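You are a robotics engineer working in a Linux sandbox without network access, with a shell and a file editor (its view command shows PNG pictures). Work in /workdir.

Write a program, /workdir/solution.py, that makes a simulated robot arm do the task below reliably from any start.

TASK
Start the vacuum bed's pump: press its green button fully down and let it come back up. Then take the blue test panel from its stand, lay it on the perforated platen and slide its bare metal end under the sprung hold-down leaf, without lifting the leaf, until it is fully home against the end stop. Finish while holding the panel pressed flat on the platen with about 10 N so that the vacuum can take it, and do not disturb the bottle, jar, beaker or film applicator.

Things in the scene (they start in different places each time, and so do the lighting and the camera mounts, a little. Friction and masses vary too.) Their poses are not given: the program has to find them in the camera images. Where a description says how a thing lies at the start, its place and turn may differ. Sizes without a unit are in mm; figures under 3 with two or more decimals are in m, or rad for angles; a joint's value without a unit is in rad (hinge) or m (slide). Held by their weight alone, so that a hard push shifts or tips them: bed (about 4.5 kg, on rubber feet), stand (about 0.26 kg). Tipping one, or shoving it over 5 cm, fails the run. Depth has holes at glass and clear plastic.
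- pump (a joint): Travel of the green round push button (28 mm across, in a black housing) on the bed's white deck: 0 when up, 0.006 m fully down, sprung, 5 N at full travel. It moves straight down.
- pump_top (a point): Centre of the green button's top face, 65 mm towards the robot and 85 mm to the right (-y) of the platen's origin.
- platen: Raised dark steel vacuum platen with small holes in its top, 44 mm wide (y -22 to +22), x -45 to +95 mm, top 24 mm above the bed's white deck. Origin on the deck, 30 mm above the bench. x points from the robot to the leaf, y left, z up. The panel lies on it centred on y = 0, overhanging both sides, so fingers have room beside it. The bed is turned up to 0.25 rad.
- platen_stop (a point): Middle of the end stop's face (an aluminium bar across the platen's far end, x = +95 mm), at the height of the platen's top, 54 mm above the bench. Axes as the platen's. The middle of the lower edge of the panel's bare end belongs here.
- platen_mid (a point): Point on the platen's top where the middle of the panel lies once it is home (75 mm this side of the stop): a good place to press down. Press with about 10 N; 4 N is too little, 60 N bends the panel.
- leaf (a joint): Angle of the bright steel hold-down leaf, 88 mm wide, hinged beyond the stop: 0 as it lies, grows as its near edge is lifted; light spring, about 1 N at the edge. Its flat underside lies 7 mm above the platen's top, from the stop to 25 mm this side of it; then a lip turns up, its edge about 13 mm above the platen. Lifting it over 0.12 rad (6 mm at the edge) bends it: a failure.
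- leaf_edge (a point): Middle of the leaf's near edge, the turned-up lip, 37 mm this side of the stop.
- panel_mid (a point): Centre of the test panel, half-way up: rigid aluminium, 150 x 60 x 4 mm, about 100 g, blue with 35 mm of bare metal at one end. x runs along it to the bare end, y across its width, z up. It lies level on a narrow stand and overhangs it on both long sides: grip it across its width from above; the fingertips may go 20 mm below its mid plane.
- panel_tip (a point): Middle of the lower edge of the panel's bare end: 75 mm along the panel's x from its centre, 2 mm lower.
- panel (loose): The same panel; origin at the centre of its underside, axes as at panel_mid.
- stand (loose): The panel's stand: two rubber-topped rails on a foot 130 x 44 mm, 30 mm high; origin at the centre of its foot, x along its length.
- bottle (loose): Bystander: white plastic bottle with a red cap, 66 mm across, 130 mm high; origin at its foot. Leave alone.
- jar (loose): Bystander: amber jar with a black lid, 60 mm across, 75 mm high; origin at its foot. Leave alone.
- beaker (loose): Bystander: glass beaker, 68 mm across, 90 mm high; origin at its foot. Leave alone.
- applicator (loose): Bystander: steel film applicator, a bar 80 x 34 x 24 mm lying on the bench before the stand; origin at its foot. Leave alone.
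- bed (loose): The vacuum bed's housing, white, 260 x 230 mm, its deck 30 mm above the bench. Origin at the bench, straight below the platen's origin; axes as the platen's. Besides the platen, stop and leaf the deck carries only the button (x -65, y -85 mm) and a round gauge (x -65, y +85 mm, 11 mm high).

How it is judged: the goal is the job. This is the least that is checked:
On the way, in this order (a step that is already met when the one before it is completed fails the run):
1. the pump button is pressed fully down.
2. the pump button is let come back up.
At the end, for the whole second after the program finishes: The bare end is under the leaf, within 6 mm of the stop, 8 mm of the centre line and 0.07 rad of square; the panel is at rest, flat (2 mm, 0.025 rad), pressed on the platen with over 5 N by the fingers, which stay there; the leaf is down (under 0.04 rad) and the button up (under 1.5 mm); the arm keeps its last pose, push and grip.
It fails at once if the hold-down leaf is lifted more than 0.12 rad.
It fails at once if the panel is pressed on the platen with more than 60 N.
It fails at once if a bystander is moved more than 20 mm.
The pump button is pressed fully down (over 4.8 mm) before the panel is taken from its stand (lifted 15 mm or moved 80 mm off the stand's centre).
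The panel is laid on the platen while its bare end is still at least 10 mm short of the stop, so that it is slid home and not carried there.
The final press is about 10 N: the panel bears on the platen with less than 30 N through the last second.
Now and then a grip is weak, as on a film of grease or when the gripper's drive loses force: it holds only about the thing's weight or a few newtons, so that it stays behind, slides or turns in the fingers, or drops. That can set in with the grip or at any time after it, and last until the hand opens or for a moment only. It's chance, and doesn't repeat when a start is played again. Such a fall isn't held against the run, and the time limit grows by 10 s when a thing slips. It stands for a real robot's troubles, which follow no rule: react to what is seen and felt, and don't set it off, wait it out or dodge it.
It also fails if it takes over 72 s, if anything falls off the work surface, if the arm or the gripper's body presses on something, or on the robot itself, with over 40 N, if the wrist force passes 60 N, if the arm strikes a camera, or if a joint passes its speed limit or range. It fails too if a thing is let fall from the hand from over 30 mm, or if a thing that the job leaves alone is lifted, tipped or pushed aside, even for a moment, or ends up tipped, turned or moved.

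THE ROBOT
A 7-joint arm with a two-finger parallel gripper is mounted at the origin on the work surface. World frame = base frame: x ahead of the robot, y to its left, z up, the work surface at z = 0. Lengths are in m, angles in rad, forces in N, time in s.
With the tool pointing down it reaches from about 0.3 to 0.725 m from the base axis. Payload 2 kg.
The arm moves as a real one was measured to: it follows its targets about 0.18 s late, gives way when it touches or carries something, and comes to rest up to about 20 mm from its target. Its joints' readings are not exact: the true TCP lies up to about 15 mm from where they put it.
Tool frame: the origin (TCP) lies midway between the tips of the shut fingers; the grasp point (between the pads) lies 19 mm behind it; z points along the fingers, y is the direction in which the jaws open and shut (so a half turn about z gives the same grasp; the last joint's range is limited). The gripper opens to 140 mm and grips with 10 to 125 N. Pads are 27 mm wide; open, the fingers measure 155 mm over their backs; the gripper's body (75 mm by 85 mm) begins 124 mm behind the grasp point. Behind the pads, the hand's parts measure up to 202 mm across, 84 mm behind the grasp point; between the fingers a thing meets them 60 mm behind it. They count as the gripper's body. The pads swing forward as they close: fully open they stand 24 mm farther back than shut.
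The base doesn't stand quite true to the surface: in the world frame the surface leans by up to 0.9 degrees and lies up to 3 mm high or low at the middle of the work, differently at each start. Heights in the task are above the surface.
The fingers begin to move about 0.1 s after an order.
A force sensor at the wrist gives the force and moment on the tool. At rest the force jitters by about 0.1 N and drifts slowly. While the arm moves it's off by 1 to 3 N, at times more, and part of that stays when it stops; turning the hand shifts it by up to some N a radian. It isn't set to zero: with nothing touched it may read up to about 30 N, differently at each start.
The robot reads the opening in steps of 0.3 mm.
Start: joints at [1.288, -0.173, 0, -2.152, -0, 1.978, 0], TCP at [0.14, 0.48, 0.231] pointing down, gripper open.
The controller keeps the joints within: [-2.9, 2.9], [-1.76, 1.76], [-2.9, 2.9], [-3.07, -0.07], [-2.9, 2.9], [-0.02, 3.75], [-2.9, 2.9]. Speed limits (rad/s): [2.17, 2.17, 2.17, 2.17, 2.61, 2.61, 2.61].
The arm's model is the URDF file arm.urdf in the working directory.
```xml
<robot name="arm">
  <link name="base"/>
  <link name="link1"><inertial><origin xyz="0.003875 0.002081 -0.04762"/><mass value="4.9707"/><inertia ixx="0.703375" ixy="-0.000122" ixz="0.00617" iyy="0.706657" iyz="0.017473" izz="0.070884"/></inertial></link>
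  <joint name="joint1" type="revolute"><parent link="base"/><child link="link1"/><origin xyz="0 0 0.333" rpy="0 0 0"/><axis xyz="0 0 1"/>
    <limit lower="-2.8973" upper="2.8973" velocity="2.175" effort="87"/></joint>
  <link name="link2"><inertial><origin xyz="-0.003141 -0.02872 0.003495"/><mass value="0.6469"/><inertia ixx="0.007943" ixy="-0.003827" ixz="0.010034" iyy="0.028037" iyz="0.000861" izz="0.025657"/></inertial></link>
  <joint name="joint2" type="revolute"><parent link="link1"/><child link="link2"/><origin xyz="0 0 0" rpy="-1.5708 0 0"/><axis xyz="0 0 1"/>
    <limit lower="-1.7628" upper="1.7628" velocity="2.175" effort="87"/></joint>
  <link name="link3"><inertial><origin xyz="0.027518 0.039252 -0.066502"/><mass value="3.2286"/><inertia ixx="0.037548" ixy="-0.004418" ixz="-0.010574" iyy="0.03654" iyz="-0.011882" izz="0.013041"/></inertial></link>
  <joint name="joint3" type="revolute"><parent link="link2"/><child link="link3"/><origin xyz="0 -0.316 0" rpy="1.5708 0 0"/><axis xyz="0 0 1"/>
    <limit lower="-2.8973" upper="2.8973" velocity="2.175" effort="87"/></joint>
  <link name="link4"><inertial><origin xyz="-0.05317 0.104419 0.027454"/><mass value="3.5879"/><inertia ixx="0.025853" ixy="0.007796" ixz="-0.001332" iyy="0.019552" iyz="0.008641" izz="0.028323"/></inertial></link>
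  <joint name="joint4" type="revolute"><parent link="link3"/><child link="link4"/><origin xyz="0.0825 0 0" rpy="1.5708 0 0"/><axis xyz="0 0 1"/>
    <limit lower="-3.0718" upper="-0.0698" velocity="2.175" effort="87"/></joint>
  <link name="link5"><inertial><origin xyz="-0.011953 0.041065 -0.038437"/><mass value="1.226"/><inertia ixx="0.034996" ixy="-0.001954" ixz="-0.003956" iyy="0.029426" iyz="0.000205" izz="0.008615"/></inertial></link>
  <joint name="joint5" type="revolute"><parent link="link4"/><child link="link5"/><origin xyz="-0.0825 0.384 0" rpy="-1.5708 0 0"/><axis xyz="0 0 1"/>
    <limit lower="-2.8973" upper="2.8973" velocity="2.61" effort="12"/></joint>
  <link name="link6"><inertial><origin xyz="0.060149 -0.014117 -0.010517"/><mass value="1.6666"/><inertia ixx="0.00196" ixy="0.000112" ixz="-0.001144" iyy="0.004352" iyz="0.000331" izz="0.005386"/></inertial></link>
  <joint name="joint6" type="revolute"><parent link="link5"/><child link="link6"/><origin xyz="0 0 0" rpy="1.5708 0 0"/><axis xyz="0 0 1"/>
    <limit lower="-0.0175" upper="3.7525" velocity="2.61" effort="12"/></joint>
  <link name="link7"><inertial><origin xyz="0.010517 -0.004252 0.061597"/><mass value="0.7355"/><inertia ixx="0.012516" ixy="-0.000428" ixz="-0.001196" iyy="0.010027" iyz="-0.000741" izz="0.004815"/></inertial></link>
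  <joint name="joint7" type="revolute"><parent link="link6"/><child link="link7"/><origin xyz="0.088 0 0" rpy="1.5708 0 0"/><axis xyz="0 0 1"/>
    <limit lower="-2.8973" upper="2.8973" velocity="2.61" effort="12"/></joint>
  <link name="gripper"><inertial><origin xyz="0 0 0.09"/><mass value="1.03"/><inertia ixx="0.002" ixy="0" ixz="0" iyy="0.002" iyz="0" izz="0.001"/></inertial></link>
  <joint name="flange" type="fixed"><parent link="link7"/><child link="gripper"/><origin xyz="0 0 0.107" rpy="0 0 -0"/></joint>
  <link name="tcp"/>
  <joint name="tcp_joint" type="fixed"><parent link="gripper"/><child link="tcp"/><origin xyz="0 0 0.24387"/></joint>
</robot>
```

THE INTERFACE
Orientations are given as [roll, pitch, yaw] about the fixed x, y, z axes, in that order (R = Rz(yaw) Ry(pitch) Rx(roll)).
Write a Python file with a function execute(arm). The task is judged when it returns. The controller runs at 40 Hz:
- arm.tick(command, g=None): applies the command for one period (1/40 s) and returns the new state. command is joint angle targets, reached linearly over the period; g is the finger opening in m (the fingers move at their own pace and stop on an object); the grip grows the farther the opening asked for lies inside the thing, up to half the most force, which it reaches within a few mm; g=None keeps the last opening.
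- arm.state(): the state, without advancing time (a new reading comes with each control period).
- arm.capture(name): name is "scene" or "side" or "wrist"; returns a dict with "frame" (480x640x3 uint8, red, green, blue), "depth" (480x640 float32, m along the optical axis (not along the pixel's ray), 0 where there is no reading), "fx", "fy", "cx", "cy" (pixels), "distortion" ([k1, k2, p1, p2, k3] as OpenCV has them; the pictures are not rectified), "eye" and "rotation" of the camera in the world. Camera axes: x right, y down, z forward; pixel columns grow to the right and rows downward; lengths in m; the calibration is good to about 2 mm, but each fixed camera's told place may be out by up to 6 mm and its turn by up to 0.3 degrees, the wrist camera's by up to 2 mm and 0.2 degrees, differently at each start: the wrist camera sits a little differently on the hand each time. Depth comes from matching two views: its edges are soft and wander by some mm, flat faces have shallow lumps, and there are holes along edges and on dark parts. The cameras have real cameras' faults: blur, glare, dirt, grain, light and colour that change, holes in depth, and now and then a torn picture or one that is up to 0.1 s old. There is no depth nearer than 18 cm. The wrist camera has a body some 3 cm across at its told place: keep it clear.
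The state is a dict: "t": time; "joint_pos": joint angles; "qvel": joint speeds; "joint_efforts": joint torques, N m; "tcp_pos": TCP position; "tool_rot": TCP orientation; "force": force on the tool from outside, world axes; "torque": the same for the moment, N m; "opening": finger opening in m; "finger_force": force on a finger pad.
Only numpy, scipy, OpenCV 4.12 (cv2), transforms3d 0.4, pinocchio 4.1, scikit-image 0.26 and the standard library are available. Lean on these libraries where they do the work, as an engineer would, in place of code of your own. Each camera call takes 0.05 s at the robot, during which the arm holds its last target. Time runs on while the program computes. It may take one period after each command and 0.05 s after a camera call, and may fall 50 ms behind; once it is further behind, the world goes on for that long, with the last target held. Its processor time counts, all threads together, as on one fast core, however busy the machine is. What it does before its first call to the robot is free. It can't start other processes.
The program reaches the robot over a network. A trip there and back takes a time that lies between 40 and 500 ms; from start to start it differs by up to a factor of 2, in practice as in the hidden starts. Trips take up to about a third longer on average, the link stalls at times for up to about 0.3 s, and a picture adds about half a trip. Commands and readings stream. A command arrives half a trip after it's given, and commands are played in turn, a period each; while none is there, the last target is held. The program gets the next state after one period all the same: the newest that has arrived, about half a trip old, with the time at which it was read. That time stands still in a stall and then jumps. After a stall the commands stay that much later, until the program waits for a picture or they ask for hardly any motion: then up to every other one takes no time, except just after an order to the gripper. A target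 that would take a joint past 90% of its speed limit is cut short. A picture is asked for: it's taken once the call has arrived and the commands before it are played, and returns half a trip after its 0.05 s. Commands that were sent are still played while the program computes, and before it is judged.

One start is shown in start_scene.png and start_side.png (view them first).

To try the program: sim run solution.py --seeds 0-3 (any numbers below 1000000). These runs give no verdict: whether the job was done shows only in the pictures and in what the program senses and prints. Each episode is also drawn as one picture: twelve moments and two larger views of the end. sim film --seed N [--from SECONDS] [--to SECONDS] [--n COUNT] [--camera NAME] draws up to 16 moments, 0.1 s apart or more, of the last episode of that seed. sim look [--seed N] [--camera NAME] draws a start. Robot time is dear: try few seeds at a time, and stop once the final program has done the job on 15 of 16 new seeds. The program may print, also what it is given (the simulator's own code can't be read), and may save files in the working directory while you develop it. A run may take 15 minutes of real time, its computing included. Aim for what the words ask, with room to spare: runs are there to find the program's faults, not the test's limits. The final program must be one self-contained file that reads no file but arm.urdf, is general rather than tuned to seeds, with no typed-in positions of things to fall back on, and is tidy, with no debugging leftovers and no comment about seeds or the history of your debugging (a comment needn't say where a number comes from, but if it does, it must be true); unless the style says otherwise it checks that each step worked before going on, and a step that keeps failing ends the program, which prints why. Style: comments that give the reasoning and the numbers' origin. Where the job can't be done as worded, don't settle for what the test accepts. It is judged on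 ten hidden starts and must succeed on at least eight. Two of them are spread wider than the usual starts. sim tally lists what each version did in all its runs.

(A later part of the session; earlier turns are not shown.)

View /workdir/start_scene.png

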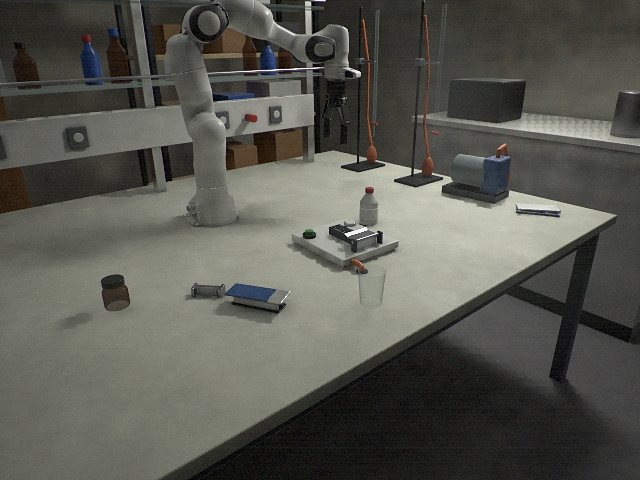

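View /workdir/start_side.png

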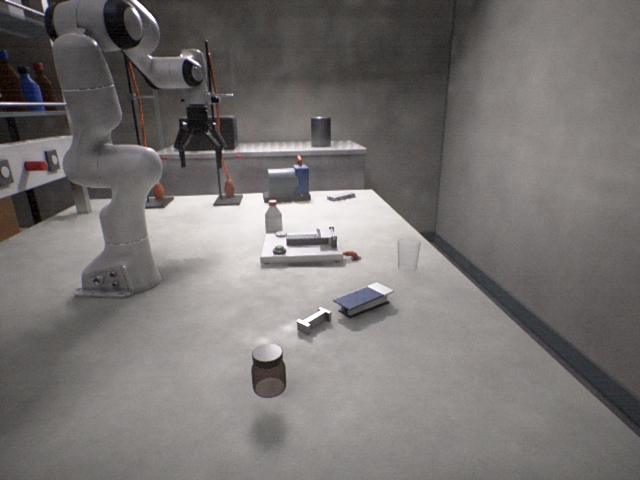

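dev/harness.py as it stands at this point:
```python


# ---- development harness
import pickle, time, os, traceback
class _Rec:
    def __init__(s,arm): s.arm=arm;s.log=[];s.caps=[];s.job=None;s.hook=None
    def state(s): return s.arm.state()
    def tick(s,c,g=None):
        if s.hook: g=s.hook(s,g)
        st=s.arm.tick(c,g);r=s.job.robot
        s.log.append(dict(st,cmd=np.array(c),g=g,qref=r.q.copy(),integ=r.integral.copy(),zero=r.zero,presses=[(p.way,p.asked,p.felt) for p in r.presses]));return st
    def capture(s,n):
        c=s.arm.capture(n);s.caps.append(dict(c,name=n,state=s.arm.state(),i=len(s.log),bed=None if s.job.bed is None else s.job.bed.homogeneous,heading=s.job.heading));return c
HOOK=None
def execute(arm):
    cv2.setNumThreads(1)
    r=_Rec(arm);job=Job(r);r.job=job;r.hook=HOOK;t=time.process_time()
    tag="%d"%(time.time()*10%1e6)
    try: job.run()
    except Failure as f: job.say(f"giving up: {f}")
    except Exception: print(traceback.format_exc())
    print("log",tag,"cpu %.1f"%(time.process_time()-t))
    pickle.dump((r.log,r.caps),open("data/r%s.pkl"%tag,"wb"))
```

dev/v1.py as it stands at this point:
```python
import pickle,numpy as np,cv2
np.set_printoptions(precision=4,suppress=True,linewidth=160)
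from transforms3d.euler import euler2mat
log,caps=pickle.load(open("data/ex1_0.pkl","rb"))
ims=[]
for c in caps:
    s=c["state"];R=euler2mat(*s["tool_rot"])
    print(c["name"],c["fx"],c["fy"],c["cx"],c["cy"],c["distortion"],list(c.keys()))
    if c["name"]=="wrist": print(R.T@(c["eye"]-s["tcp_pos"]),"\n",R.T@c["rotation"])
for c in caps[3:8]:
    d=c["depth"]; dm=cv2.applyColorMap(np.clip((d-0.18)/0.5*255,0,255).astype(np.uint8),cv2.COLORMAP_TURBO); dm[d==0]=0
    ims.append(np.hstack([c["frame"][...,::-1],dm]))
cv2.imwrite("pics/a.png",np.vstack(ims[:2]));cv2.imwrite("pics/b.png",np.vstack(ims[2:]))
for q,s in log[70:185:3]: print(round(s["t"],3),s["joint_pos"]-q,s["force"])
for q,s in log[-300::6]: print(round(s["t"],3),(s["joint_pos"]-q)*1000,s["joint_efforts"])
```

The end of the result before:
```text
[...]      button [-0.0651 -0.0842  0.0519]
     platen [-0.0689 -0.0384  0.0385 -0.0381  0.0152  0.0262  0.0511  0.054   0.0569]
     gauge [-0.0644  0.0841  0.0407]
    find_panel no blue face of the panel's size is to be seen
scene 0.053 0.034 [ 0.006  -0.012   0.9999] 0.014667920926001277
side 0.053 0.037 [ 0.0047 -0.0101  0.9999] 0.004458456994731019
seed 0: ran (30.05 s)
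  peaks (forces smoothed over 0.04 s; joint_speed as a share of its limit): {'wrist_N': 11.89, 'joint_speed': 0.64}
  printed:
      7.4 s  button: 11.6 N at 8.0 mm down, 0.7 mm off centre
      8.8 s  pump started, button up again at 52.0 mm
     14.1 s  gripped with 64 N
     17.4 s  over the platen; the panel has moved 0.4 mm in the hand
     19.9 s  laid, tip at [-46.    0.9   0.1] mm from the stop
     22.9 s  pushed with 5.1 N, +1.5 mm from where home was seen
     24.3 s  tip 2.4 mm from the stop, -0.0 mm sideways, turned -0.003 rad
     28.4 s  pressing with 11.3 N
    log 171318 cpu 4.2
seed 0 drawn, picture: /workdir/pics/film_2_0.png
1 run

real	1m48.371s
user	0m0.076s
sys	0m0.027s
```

View /workdir/pics/film_2_0.png

```bash
cd /workdir; cat > dev/an.py <<'E'
import sys,pickle,glob;sys.path.insert(0,"dev")
from lib import *
np.set_printoptions(precision=1,suppress=True,linewidth=200,floatmode="fixed")
log,caps=pickle.load(open("data/r%s.pkl"%sys.argv[1],"rb"))
class A:
    def state(s):return log[0]
r=Robot(A());t0,t1,k=float(sys.argv[2]),float(sys.argv[3]),int(sys.argv[4])
bed=pin.SE3(caps[-1]["bed"])
for s in log[::k]:
    if t0<s["t"]<t1:
        h=r.forward(s["joint_pos"]);g=r.forward(s["qref"])
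        print("%.2f"%s["t"],bed.actInv(h).translation*1e3,"e",g.actInv(h).translation*1e3,pin.log3(g.actInv(h).rotation)*1e3,"F",(s["force"]-s["zero"])@bed.rotation,"%.1f %.0f"%(s["opening"]*1e3,s["finger_force"]),np.array([p[1] for p in s["presses"]]))
ims=[c["frame"][...,::-1].copy() for c in caps]
for i,c in zip(ims,caps): cv2.putText(i,"%.1f"%c["state"]["t"],(5,25),0,.8,(0,0,255),2)
ims=[cv2.resize(i,(480,360),interpolation=cv2.INTER_AREA) for i in ims]
while len(ims)%4: ims.append(ims[0]*0)
cv2.imwrite("pics/a.png",np.vstack([np.hstack(ims[i:i+4]) for i in range(0,len(ims),4)]))
E
python3 dev/an.py 171318 3 40 6
```

View /workdir/pics/a.png

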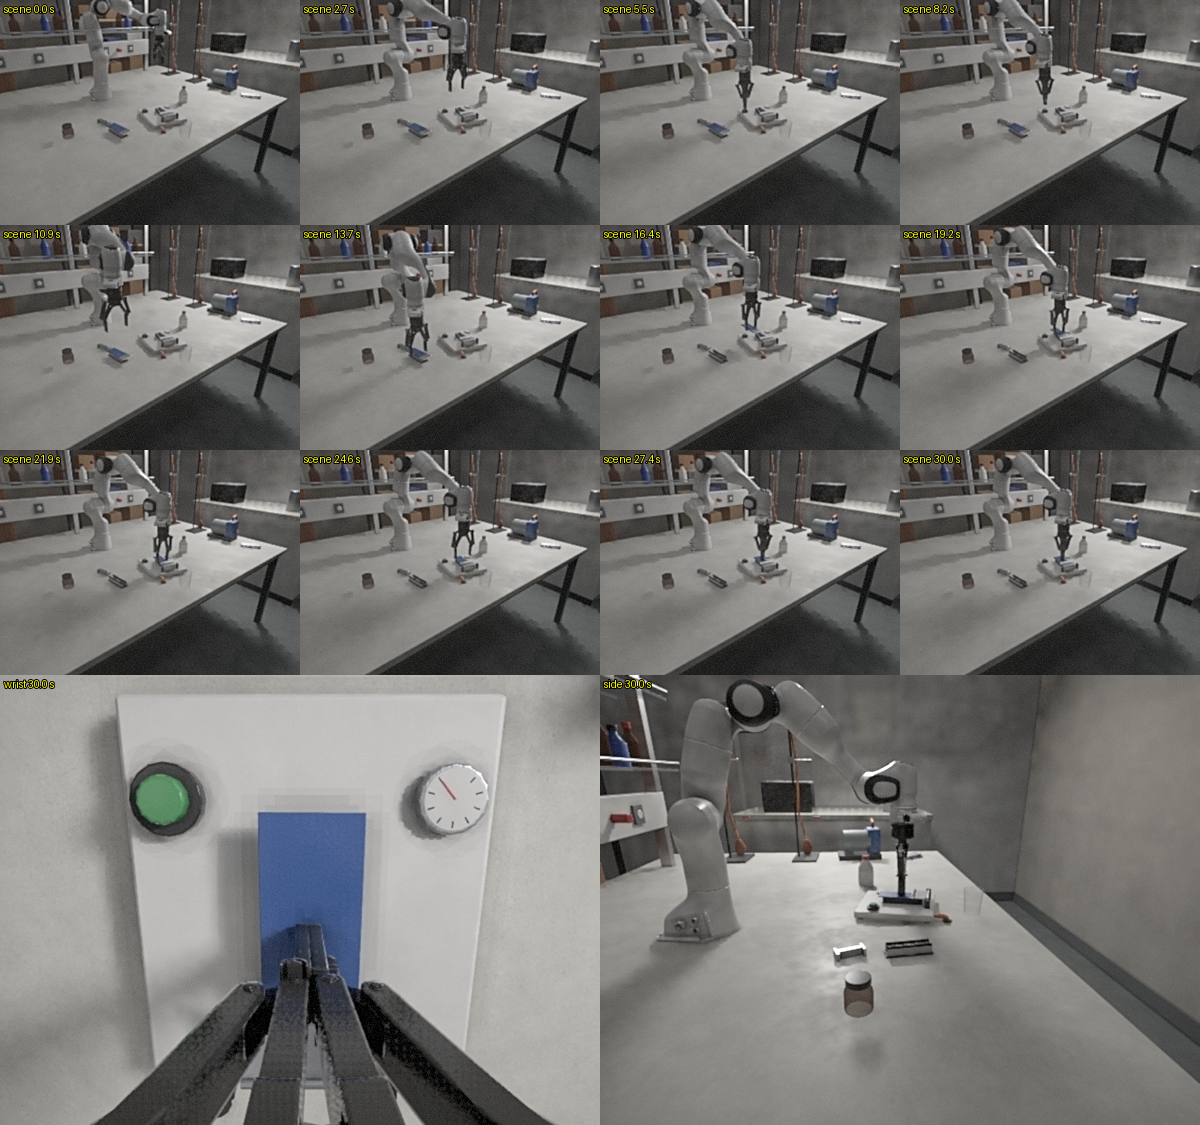

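```text
3.10 [-61.2 -86.3  86.9] e [ 0.2  0.9 -0.6] [1.3 9.7 4.0] F [ 0.9 -2.1 -1.8] 0.5 0 []
3.25 [-62.0 -86.8  86.0] e [-0.5  0.3 -1.4] [ 2.0  6.6 -0.9] F [ 1.8 -1.0  0.4] 0.0 0 []
3.39 [-61.5 -85.6  87.7] e [-0.1  1.5  0.2] [3.1 3.4 0.4] F [ 1.4 -1.2  0.2] 0.0 0 []
3.77 [-60.9 -85.5  88.9] e [1.3 1.4 9.9] [ 2.5 -0.4  0.7] F [ 1.2 -1.1 -0.1] 0.0 0 []
3.92 [-62.6 -86.2  86.1] e [ 1.1  0.2 26.6] [ 1.4  0.4 -1.8] F [ 1.3 -0.9  2.0] 0.0 0 []
4.08 [-65.2 -87.0  66.5] e [-1.5 -0.6  7.9] [ 0.4  2.4 -1.0] F [ 1.5 -1.5 -1.4] 0.0 0 []
4.22 [-64.8 -86.9  61.1] e [-1.1 -0.5  2.5] [ 0.5  1.0 -0.4] F [ 1.7 -1.1  0.3] 0.0 0 []
4.38 [-64.9 -86.7  61.1] e [-1.1 -0.3  2.5] [0.4 1.0 0.2] F [ 1.4 -1.0  0.1] 0.0 0 []
4.52 [-65.0 -86.6  61.1] e [-1.2 -0.2  2.5] [0.2 0.9 0.5] F [ 1.3 -1.1 -0.1] 0.0 0 []
4.67 [-65.0 -86.5  61.1] e [-1.2 -0.1  2.5] [0.0 0.8 0.6] F [ 1.4 -1.3 -0.2] 0.0 0 []
4.81 [-64.8 -86.4  61.2] e [-1.1 -0.0  2.6] [0.0 0.4 0.6] F [ 1.2 -1.3  0.0] 0.0 0 []
4.96 [-64.6 -86.4  61.0] e [-0.8  0.0  2.4] [ 0.2 -0.2  0.5] F [ 1.3 -1.1  0.1] 0.0 0 []
5.12 [-64.4 -86.3  60.4] e [-0.6  0.1  1.8] [ 0.2 -0.5  0.4] F [ 1.1 -1.2 -0.0] 0.0 0 []
5.26 [-64.3 -86.2  59.7] e [-0.5  0.2  1.7] [ 0.2 -0.4  0.4] F [0.2 0.0 0.3] 0.0 0 []
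5.41 [-64.3 -86.2  59.0] e [-0.5  0.2  5.8] [ 0.1 -0.3  0.3] F [0.0 0.4 0.1] 0.0 0 []
5.57 [-63.9 -86.0  55.4] e [-0.1  0.4  2.8] [-0.1  0.3  0.3] F [-0.0 -0.2  0.4] 0.0 0 [0.9]
5.72 [-63.2 -85.9  52.4] e [ 0.6  0.5 -0.2] [ 0.1 -0.2  0.1] F [0.4 0.1 0.3] 0.0 0 [3.7]
5.88 [-63.9 -86.3  51.0] e [-0.1  0.1 -1.6] [-0.9  2.5 -0.1] F [1.0 0.4 1.5] 0.0 1 [6.6]
6.00 [-64.0 -86.3  49.3] e [-0.2  0.1 -3.3] [-1.2  3.3 -0.0] F [1.1 0.8 2.8] 0.0 1 [9.0]
6.17 [-64.1 -86.3  46.8] e [-0.3  0.1 -5.8] [-1.6  4.6  0.1] F [1.2 0.7 4.0] 0.0 2 [11.2]
6.30 [-64.2 -86.3  46.0] e [-0.4  0.1 -6.6] [-1.3  3.9  0.1] F [1.6 0.7 4.4] 0.0 2 [13.1]
6.47 [-64.3 -86.3  45.2] e [-0.5  0.1 -7.4] [-0.5  1.9  0.1] F [2.1 1.1 4.9] 0.0 2 [15.0]
6.61 [-64.3 -86.3  44.8] e [-0.6  0.1 -7.8] [-0.2  0.9  0.1] F [1.5 1.1 8.4] 0.0 4 [16.5]
6.78 [-64.4 -86.3  44.7] e [-0.6  0.1 -7.9] [-0.2  1.0  0.1] F [2.1 1.1 9.4] 0.0 5 [17.3]
6.92 [-64.4 -86.3  44.7] e [-0.7  0.1 -7.9] [-0.2  1.0  0.1] F [ 1.9  1.4 10.2] 0.0 5 [17.8]
7.08 [-64.5 -86.3  44.7] e [-0.7  0.1 -8.0] [-0.2  1.0  0.1] F [ 2.0  1.3 10.9] 0.0 5 [18.2]
7.22 [-64.5 -86.4  44.6] e [-0.7  0.1 -8.0] [-0.2  1.0  0.1] F [ 1.9  1.3 11.4] 0.0 6 [18.4]
7.36 [-64.5 -86.4  44.6] e [-0.7  0.1 -8.0] [-0.2  0.9  0.1] F [ 2.0  1.3 11.6] 0.0 6 [18.6]
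7.53 [-64.5 -86.4  44.6] e [-0.7  0.1 -8.0] [-0.2  1.0  0.1] F [ 1.8  1.3 11.8] 0.0 6 [2.8]
7.67 [-64.1 -86.2  45.0] e [-0.4  0.2 -7.7] [ 0.2 -0.1  0.1] F [0.5 0.8 4.9] 0.0 2 []
7.81 [-63.0 -85.8  47.6] e [  0.8   0.6 -22.2] [ 2.0 -5.0  0.0] F [-2.8 -0.5  3.3] -0.0 2 []
7.97 [-60.0 -85.2  58.9] e [  3.7   1.2 -23.7] [  5.3 -15.0  -0.3] F [-0.5 -0.1 -1.8] -0.0 0 []
8.12 [-59.9 -85.6  80.2] e [  0.9   0.8 -12.2] [  3.4 -11.4  -0.9] F [-0.1  0.4  3.1] -0.0 0 []
8.26 [-59.4 -85.7  85.3] e [ -8.3   0.7 -40.3] [  3.1 -11.0  -1.4] F [-0.1 -0.0 -2.0] 16.1 0 []
8.42 [-51.7 -85.0 110.2] e [ -7.5   1.2 -38.8] [ 1.5 -9.4 -4.6] F [-0.4 -0.1 -0.1] 55.7 0 []
8.57 [-42.6 -84.5 143.3] e [ 1.1  1.7 -7.3] [-1.2 -4.1 -8.0] F [1.1 0.1 2.0] 95.2 0 []
8.71 [-41.1 -85.0 149.9] e [ 2.6  1.2 -0.7] [-1.9 -2.6 -8.6] F [0.4 0.1 0.2] 128.6 0 []
9.07 [-41.0 -85.8 149.9] e [ 2.6  0.7 -0.7] [-2.1 -2.4 -6.6] F [0.1 0.1 0.2] 139.9 0 []
9.23 [-41.0 -86.1 149.7] e [-3.1 13.4 -1.4] [ -2.3  -3.4 -20.3] F [-0.0  0.2  0.1] 139.9 0 []
9.38 [-38.6 -93.1 149.7] e [-16.5  47.7  -3.1] [ -3.0  -7.6 -57.7] F [-0.5  2.1  0.6] 139.9 0 []
9.53 [ -27.6 -125.5  150.8] e [-26.1  78.5  -4.5] [ -5.3 -13.8 -89.4] F [-0.8  2.5 -0.9] 139.9 0 []
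9.68 [  -3.5 -180.5  155.4] e [-23.1  85.9  -2.5] [ -9.2 -17.7 -98.4] F [ 1.0 -0.3  1.1] 139.9 0 []
9.82 [  21.3 -232.2  157.8] e [-15.7  74.4  -1.7] [-11.5 -14.9 -81.0] F [ 0.9  0.7 -0.2] 139.9 0 []
9.98 [  46.3 -283.5  159.6] e [-5.8 32.6 -0.1] [-10.4  -7.2 -30.1] F [-0.6 -0.2 -0.4] 139.9 0 []
10.11 [  57.2 -309.3  159.6] e [-1.8  5.2  0.1] [-8.1 -1.7 -3.5] F [ 1.7 -1.9 -0.1] 139.9 0 []
10.28 [  59.1 -317.6  158.5] e [-2.0 -3.2 -1.0] [-6.4  1.6  1.5] F [0.1 0.5 0.2] 139.9 0 []
10.64 [  59.3 -315.2  158.5] e [-1.6 -0.8  0.5] [-4.1  1.3  1.8] F [0.1 0.3 0.1] 139.9 0 []
10.80 [  59.2 -315.1  158.3] e [-7.3  2.9 24.5] [  1.2   5.7 -27.4] F [0.3 0.2 0.8] 134.0 0 []
10.95 [  59.9 -315.0  145.1] e [-15.4   9.1  53.5] [ 13.4  21.1 -64.2] F [0.5 0.2 2.8] 120.0 0 []
11.08 [  71.2 -316.4  110.3] e [-9.6  8.0 43.2] [ 13.3  12.1 -52.2] F [ 0.5 -0.1 -0.7] 120.0 0 []
11.25 [  81.1 -318.4   70.0] e [-1.0  3.4  4.4] [  9.3   3.0 -10.8] F [ 0.7  0.9 -2.3] 120.0 0 []
11.40 [  81.9 -319.0   63.7] e [-0.4  2.6 -1.9] [ 9.0  3.5 -5.5] F [0.2 0.5 0.9] 120.0 0 []
11.78 [  82.0 -319.6   64.1] e [-0.5  2.0 -1.3] [ 6.9  3.9 -3.7] F [0.2 0.6 0.3] 120.0 0 []
11.93 [  82.2 -319.8   64.6] e [-0.3  1.2  8.1] [ 6.2  3.5 -5.7] F [0.1 0.6 0.3] 120.0 0 []
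12.07 [  81.1 -319.8   62.4] e [-1.2  0.1 26.9] [  5.5   4.5 -10.0] F [0.3 0.5 1.2] 95.2 0 []
12.20 [  80.2 -319.7   49.8] e [-1.7 -0.5 32.4] [  3.4   2.5 -11.1] F [0.3 0.1 1.8] 95.0 0 []
12.37 [  80.2 -319.3   25.8] e [-1.3 -0.1 12.9] [ 1.5  0.3 -5.8] F [-0.1  1.1 -1.5] 95.0 0 []
12.53 [  80.7 -319.4   15.4] e [-0.8 -0.2  2.5] [ 0.6  0.0 -2.8] F [ 0.0  1.0 -0.7] 95.0 0 []
12.68 [  80.8 -319.4   15.2] e [-0.8 -0.3  2.3] [ 0.2 -0.1 -2.2] F [0.0 0.7 0.3] 95.0 0 []
12.82 [  80.8 -319.4   15.2] e [-0.8 -0.3  2.3] [ 0.1 -0.0 -1.7] F [0.1 0.8 0.1] 95.0 0 []
12.97 [  80.8 -319.4   15.2] e [-0.7 -0.2  2.3] [ 0.1 -0.0 -1.2] F [0.1 0.7 0.1] 95.0 0 []
13.12 [  80.9 -319.2   15.2] e [-0.7 -0.1  2.3] [ 0.1 -0.0 -0.7] F [0.1 0.7 0.2] 95.0 0 []
13.28 [  80.9 -319.0   15.2] e [-0.6  0.1  2.3] [ 0.1 -0.0 -0.3] F [0.1 0.7 0.0] 95.0 0 []
13.41 [  80.9 -318.8   15.1] e [-0.5  0.3  2.3] [0.2 0.0 0.0] F [0.1 0.5 0.1] 95.0 0 []
13.57 [  80.9 -318.6   14.6] e [-0.4  0.4  1.8] [ 0.1 -0.1  0.3] F [0.0 0.6 0.1] 95.0 0 []
13.72 [  81.0 -318.6   14.0] e [-0.3  0.5  1.2] [ 0.2 -0.0  0.4] F [-0.1  0.7  0.1] 95.0 0 []
13.88 [  81.0 -318.5   13.4] e [-0.3  0.5  0.5] [ 0.2 -0.0  0.5] F [-0.1  0.7  0.1] 68.6 0 []
14.03 [  82.2 -318.6   14.1] e [ 0.9 -0.1  1.3] [-1.7 -2.7  1.5] F [ 0.1  0.4 -0.6] 56.5 63 []
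14.16 [  82.2 -318.6   13.8] e [ 0.8 -0.0 -5.0] [-1.6 -2.5  1.5] F [-0.8  0.8  3.8] 56.5 64 []
14.32 [  82.5 -318.6   14.3] e [  1.1  -0.2 -10.5] [-2.0 -3.2  1.5] F [-0.7  0.9 -2.7] 56.5 63 []
14.46 [  83.5 -318.6   19.6] e [ 2.0 -0.6 -5.3] [-3.5 -5.9  1.6] F [0.3 0.6 1.2] 56.5 63 []
14.82 [  82.1 -318.9   19.3] e [ 0.5 -0.4 -5.7] [-2.0 -1.7  1.1] F [-0.1  0.7 -0.9] 56.5 63 []
14.98 [  81.9 -319.0   19.2] e [  0.1  -0.0 -20.0] [-1.8 -1.2  1.1] F [-0.0  0.7 -1.1] 56.5 63 []
15.12 [  82.9 -319.1   23.9] e [  0.3   0.3 -51.7] [-2.2 -1.6  1.0] F [-0.3  0.9 -3.5] 56.5 63 []
15.27 [  85.2 -319.4   54.0] e [  1.6  -0.8 -45.5] [-2.3 -0.1  0.3] F [ 0.2  0.8 -2.0] 56.5 63 []
15.43 [  86.2 -319.7   92.8] e [ 2.1 -2.4 -8.2] [-2.2  2.4  0.4] F [0.6 0.6 1.8] 56.5 63 []
15.58 [  85.7 -319.4  100.0] e [  1.2 -14.0  -1.2] [-2.9  2.1 14.4] F [ 0.4  0.1 -1.0] 56.5 63 []
15.72 [  84.3 -313.9   99.5] e [  2.3 -43.1  -2.2] [-2.5  3.7 58.3] F [ 1.4 -0.9 -0.6] 56.5 63 []
15.88 [  73.1 -286.5   98.1] e [  5.4 -70.2  -4.1] [ 0.1 11.1 91.8] F [ 1.6 -1.0 -1.5] 56.5 63 []
16.02 [  58.8 -242.5   98.2] e [ 15.0 -92.2  -4.3] [ -2.3  10.8 119.1] F [ 0.1 -1.8 -1.0] 56.5 63 []
16.17 [  37.5 -177.5   99.3] e [ 22.9 -90.3  -3.3] [ -4.6   8.7 122.2] F [-0.0 -0.4 -0.9] 56.5 63 []
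16.32 [  13.6 -108.6  100.3] e [ 22.6 -70.3  -2.3] [ -5.8   6.8 100.4] F [ 1.1  1.2 -1.0] 56.5 63 []
16.48 [ -5.9 -53.4 100.7] e [ 15.7 -43.3  -1.8] [-6.0  5.4 64.6] F [-0.7  1.6 -0.9] 56.5 63 []
16.63 [-21.6 -16.7 101.0] e [  3.3 -14.9  -1.6] [-5.4  4.6 28.5] F [-0.4  2.6 -1.0] 56.5 63 []
16.78 [-27.0  -5.5 101.1] e [-2.1 -3.9  3.2] [-5.3  4.3  9.6] F [-0.4  1.1 -0.9] 56.5 63 []
16.93 [-27.2  -5.2 101.1] e [-1.7 -3.6 29.0] [-5.4  4.2  6.3] F [ 0.5 -0.1 -1.0] 56.5 63 []
17.08 [-26.2  -4.3  90.3] e [-0.6 -2.7 26.3] [-5.9  5.4  7.0] F [ 0.7 -0.2  2.0] 56.5 63 []
17.22 [-24.5  -2.9  68.4] e [ 1.2 -1.2  4.4] [-3.3  1.3  7.8] F [ 0.3  0.0 -4.1] 56.5 63 []
17.38 [-24.5  -2.8  63.5] e [ 1.2 -1.1 -0.5] [-3.4  1.5  7.6] F [ 0.5  0.1 -0.7] 56.5 63 []
17.77 [-24.5  -2.6  63.5] e [ 1.5 -1.4  6.2] [-3.8  1.7  3.4] F [-0.0  0.0 -1.1] 56.5 63 []
17.92 [-25.3  -2.6  61.9] e [ 1.2 -2.3 15.8] [-4.4  2.2  1.3] F [0.3 0.6 0.4] 56.5 63 []
18.05 [-26.3  -1.8  52.8] e [ 0.2 -1.6  7.0] [-2.0 -0.5  2.4] F [-0.3  0.1 -1.4] 56.5 63 []
18.23 [-26.2  -1.1  48.7] e [ 0.3 -0.8  2.9] [-0.6 -1.9  2.0] F [ 0.2 -0.0 -0.8] 56.5 63 []
18.38 [-26.3  -0.9  48.6] e [ 0.2 -0.6  2.9] [-0.3 -1.7  1.1] F [ 0.0  0.3 -0.8] 56.5 63 []
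18.52 [-26.5  -0.7  48.6] e [ 0.1 -0.4  2.8] [-0.0 -1.4  0.4] F [ 0.1  0.1 -0.7] 56.5 63 []
18.67 [-26.6  -0.7  48.3] e [-0.1 -0.4  2.6] [-0.0 -1.0  0.1] F [ 0.0  0.1 -1.0] 56.5 63 []
18.82 [-26.8  -0.7  48.0] e [-0.3 -0.4  2.3] [-0.2 -0.4 -0.1] F [-0.1  0.4 -0.8] 56.5 63 []
18.96 [-26.9  -0.6  47.5] e [-0.3 -0.3  2.2] [-0.2 -0.1 -0.2] F [ 0.0 -0.1  0.1] 56.5 63 []
19.12 [-26.9  -0.5  46.8] e [-0.4 -0.2  5.1] [-0.2  0.1 -0.2] F [ 0.0 -0.1  0.2] 56.5 63 []
19.25 [-26.8  -0.4  44.3] e [-0.3 -0.1  2.5] [-0.3  0.5 -0.3] F [-0.7 -0.2  0.1] 56.5 63 [0.5]
19.43 [-25.9   0.2  42.4] e [0.7 0.5 0.7] [ 0.9 -1.5 -0.2] F [-0.2 -0.1  0.9] 56.5 64 [1.0]
19.57 [-25.9   0.1  42.4] e [0.7 0.4 0.7] [ 0.9 -1.5 -0.2] F [-0.2 -0.3  1.2] 56.5 64 [1.5]
19.71 [-25.9   0.1  42.4] e [0.6 0.4 0.6] [ 0.8 -1.4 -0.2] F [-0.2 -0.1  1.6] 56.5 64 [1.9]
19.88 [-25.9   0.1  42.3] e [0.6 0.4 0.6] [ 0.8 -1.4 -0.2] F [-0.3 -0.2  2.1] 56.5 64 [2.3]
20.20 [-26.0   0.1  42.3] e [0.5 0.4 0.6] [ 0.8 -1.3 -0.2] F [-0.1 -0.2  2.7] 56.5 64 [2.5]
20.38 [-26.0   0.1  42.3] e [-2.2  0.4  0.5] [ 0.7 -1.4  0.0] F [-0.3 -0.2  2.9] 56.5 64 [2.5]
20.52 [-25.9   0.2  42.3] e [-9.5  0.5  0.5] [ 0.7 -1.4  0.8] F [-1.2 -0.7  3.7] 56.5 64 [2.5]
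20.68 [-21.3   1.1  42.2] e [-15.6   1.5   0.4] [ 2.1 -4.3 -0.3] F [-0.9  0.1  2.6] 56.5 64 [2.4]
20.82 [-11.0   1.4  41.9] e [-16.3   1.8   0.1] [ 2.4 -5.7 -5.3] F [-1.2 -0.4  2.8] 56.5 64 [2.6]
20.96 [-0.5  1.0 41.7] e [-13.7   1.4  -0.1] [ 1.7 -5.3 -6.7] F [-0.3 -0.2  3.1] 56.5 64 [2.6]
21.11 [ 9.2  0.4 41.5] e [-7.5  0.9 -0.3] [ 0.8 -4.3 -6.8] F [0.3 0.2 3.6] 56.5 64 [2.6]
21.27 [14.3  0.0 41.4] e [-2.7  0.5 -0.4] [ 0.1 -2.9 -5.3] F [-0.3  0.3  3.4] 56.5 64 [2.5]
21.41 [14.8 -0.1 41.4] e [-2.2  0.4 -0.4] [-0.0 -2.5 -3.9] F [-0.5  0.4  3.1] 56.5 64 [2.5]
21.57 [14.8 -0.2 41.4] e [-2.2  0.3 -0.4] [-0.0 -2.5 -2.5] F [-0.1  0.5  2.6] 56.5 64 [2.5 0.9]
21.72 [14.9 -0.3 41.4] e [-2.1  0.2 -0.4] [ 0.1 -2.5 -1.3] F [-0.2  0.5  2.5] 56.5 64 [2.6 2.3]
21.87 [15.6 -0.6 41.4] e [-1.4 -0.1 -0.3] [ 0.2 -2.9 -0.2] F [-0.4  0.3  2.2] 56.5 64 [2.8 3.7]
22.02 [17.9 -1.3 41.4] e [ 0.9 -0.8 -0.3] [ 0.8 -4.3 -0.4] F [-0.5  0.2  1.2] 56.5 64 [3.0 5.0]
22.15 [20.3 -1.8 41.3] e [ 3.3 -1.2 -0.4] [ 1.4 -5.7 -1.1] F [-0.4  0.1  0.6] 56.5 64 [3.4 6.3]
22.15 [20.3 -1.8 41.3] e [ 3.3 -1.2 -0.4] [ 1.4 -5.7 -1.1] F [-0.4  0.1  0.6] 56.5 64 [3.5 6.6]
22.48 [21.5 -1.9 41.3] e [ 4.5 -1.4 -0.4] [ 2.0 -6.1 -0.8] F [-3.7 -0.7  3.7] 56.5 64 [3.5 7.2]
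22.62 [21.5 -1.9 41.3] e [ 4.5 -1.4 -0.4] [ 2.0 -6.1 -0.8] F [-4.2 -0.7  3.3] 56.5 64 [3.4 7.7]
22.77 [21.6 -1.9 41.4] e [ 4.6 -1.4 -0.3] [ 2.0 -6.2 -0.8] F [-4.5 -1.0  2.5] 56.5 64 [3.4 8.1]
22.93 [21.6 -1.8 41.4] e [ 4.6 -1.3 -0.3] [ 2.1 -6.3 -0.7] F [-5.1 -1.1  3.0] 56.5 64 [3.4 8.4]
23.07 [21.7 -1.8 41.4] e [ 4.7 -1.3 -0.3] [ 2.0 -6.1 -0.5] F [-5.8 -1.6  2.9] 56.5 64 [0.2 0.5]
23.21 [21.7 -1.8 41.4] e [ 4.7 -1.3 -0.3] [ 1.5 -5.2 -0.5] F [-5.8 -1.5  2.9] 56.5 64 []
23.38 [20.4 -1.6 41.5] e [ 3.4 -1.1 -0.2] [-0.2 -1.0  0.6] F [ 0.3 -0.0  0.9] 56.5 64 []
23.52 [17.7 -0.1 41.6] e [ 0.7  0.4 -0.1] [-1.5  5.5  3.0] F [-0.3  0.6  0.8] 64.3 0 []
23.68 [15.2  1.2 41.2] e [-1.8  1.6 -3.0] [-2.1 10.5  4.5] F [-0.5 -0.2  1.0] 95.0 0 []
23.81 [15.0  1.7 41.2] e [ -2.5   2.1 -25.3] [-1.7 10.7  5.0] F [0.0 0.0 1.1] 95.0 0 []
23.96 [15.7  2.1 42.8] e [ -2.0   2.5 -28.9] [-0.5  8.2  5.0] F [ 0.4 -0.0 -1.7] 95.0 0 []
24.06 [18.0  3.1 54.6] e [  0.3   3.5 -17.1] [ 3.9 -1.1  4.9] F [-0.3  0.4 -0.1] 95.0 0 []
24.06 [18.0  3.1 54.6] e [  0.3   3.5 -17.1] [ 3.9 -1.1  4.9] F [-0.3  0.4 -0.1] 95.0 0 []
24.75 [16.2  1.3 71.9] e [-3.9  2.0  2.1] [ 1.0  9.8 -0.7] F [-0.2 -0.1  1.1] 95.0 0 []
24.90 [16.3  1.0 71.9] e [-4.7  1.8  2.8] [ 1.1 11.5 -3.0] F [-0.2  0.1  0.8] 78.8 0 []
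25.03 [16.6  0.5 71.9] e [-4.4  1.3  2.8] [ 0.9 11.4 -3.8] F [0.0 0.2 1.0] 45.5 0 []
25.19 [16.7  0.2 71.9] e [-4.3  1.0  2.8] [ 0.8 11.3 -4.3] F [-0.0 -0.0  1.0] 5.9 0 []
25.34 [17.0 -0.1 71.9] e [-4.0  0.7  5.8] [ 0.8 10.9 -4.9] F [-0.3 -0.0  1.0] 0.0 0 []
25.49 [17.7 -0.1 71.8] e [-3.3  0.7  8.7] [ 1.5  9.3 -5.4] F [0.2 0.4 2.2] 0.0 0 []
25.64 [19.3  0.1 66.4] e [-1.8  1.0  3.3] [ 2.3  6.2 -5.2] F [-0.2  0.1 -0.2] 0.0 0 []
25.78 [20.2  0.0 65.5] e [-0.8  0.8  2.3] [ 2.0  4.0 -4.5] F [-0.0  0.3  1.1] 0.0 0 []
25.78 [20.2  0.0 65.5] e [-0.8  0.8  2.3] [ 2.0  4.0 -4.5] F [-0.0  0.3  1.1] 0.0 0 []
26.10 [21.2 -0.4 65.1] e [0.2 0.4 2.0] [ 0.9  1.5 -3.1] F [ 0.0 -0.0  0.2] 0.0 0 []
26.25 [21.4 -0.4 65.1] e [0.4 0.4 5.9] [ 0.7  1.0 -2.6] F [ 0.1  0.1 -0.0] 0.0 0 []
26.40 [21.6 -0.5 65.0] e [0.5 0.3 7.8] [ 0.4  0.5 -2.2] F [ 0.2 -0.1  0.4] 0.0 0 [0.0]
26.55 [21.6 -0.6 60.7] e [0.6 0.2 3.6] [ 0.2 -0.0 -1.8] F [ 0.1  0.1 -0.7] 0.0 0 [1.9]
26.68 [21.7 -0.8 58.1] e [0.6 0.1 0.9] [-0.0 -0.6 -1.4] F [-0.0  0.2 -0.3] 0.0 0 [4.4]
26.85 [20.3 -1.5 56.7] e [-0.8 -0.6 -0.4] [-1.4  1.7 -1.1] F [-0.5 -0.1 -0.0] 0.0 0 [6.9]
26.92 [19.5 -1.9 55.7] e [-1.5 -1.0 -1.5] [-2.0  3.0 -1.1] F [-1.9 -0.5  9.0] 0.0 6 [8.4]
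27.13 [19.5 -1.9 55.6] e [-1.6 -1.0 -1.6] [-2.0  3.0 -1.0] F [-0.1  0.2  5.8] 0.0 3 [8.4]
27.29 [19.5 -1.9 55.6] e [-1.6 -1.0 -1.6] [-2.0  3.0 -1.0] F [0.0 0.4 6.3] 0.0 3 [9.5]
27.43 [19.5 -1.9 55.6] e [-1.6 -1.0 -1.6] [-2.1  3.0 -1.0] F [-0.0  0.4  6.6] 0.0 3 [10.3]
27.60 [19.4 -1.9 55.5] e [-1.6 -1.0 -1.6] [-2.1  3.1 -1.0] F [-0.3  0.1  8.1] 0.0 4 [11.1]
27.75 [19.4 -1.9 55.5] e [-1.6 -1.1 -1.7] [-2.1  3.1 -1.0] F [-0.6  0.0  9.3] 0.0 5 [11.5]
27.90 [19.4 -1.9 55.5] e [-1.6 -1.1 -1.7] [-2.1  3.2 -1.0] F [-0.8 -0.1 10.3] 0.0 5 [11.7]
28.04 [19.4 -1.9 55.4] e [-1.6 -1.1 -1.7] [-2.1  3.2 -1.0] F [-0.8 -0.0 10.9] 0.0 5 [11.6]
28.20 [19.4 -1.9 55.4] e [-1.6 -1.1 -1.7] [-2.1  3.2 -1.0] F [-1.0 -0.0 11.0] 0.0 6 [11.5]
28.34 [19.4 -1.9 55.4] e [-1.6 -1.1 -1.7] [-2.1  3.2 -1.0] F [-1.2 -0.0 11.3] 0.0 6 [11.5]
```

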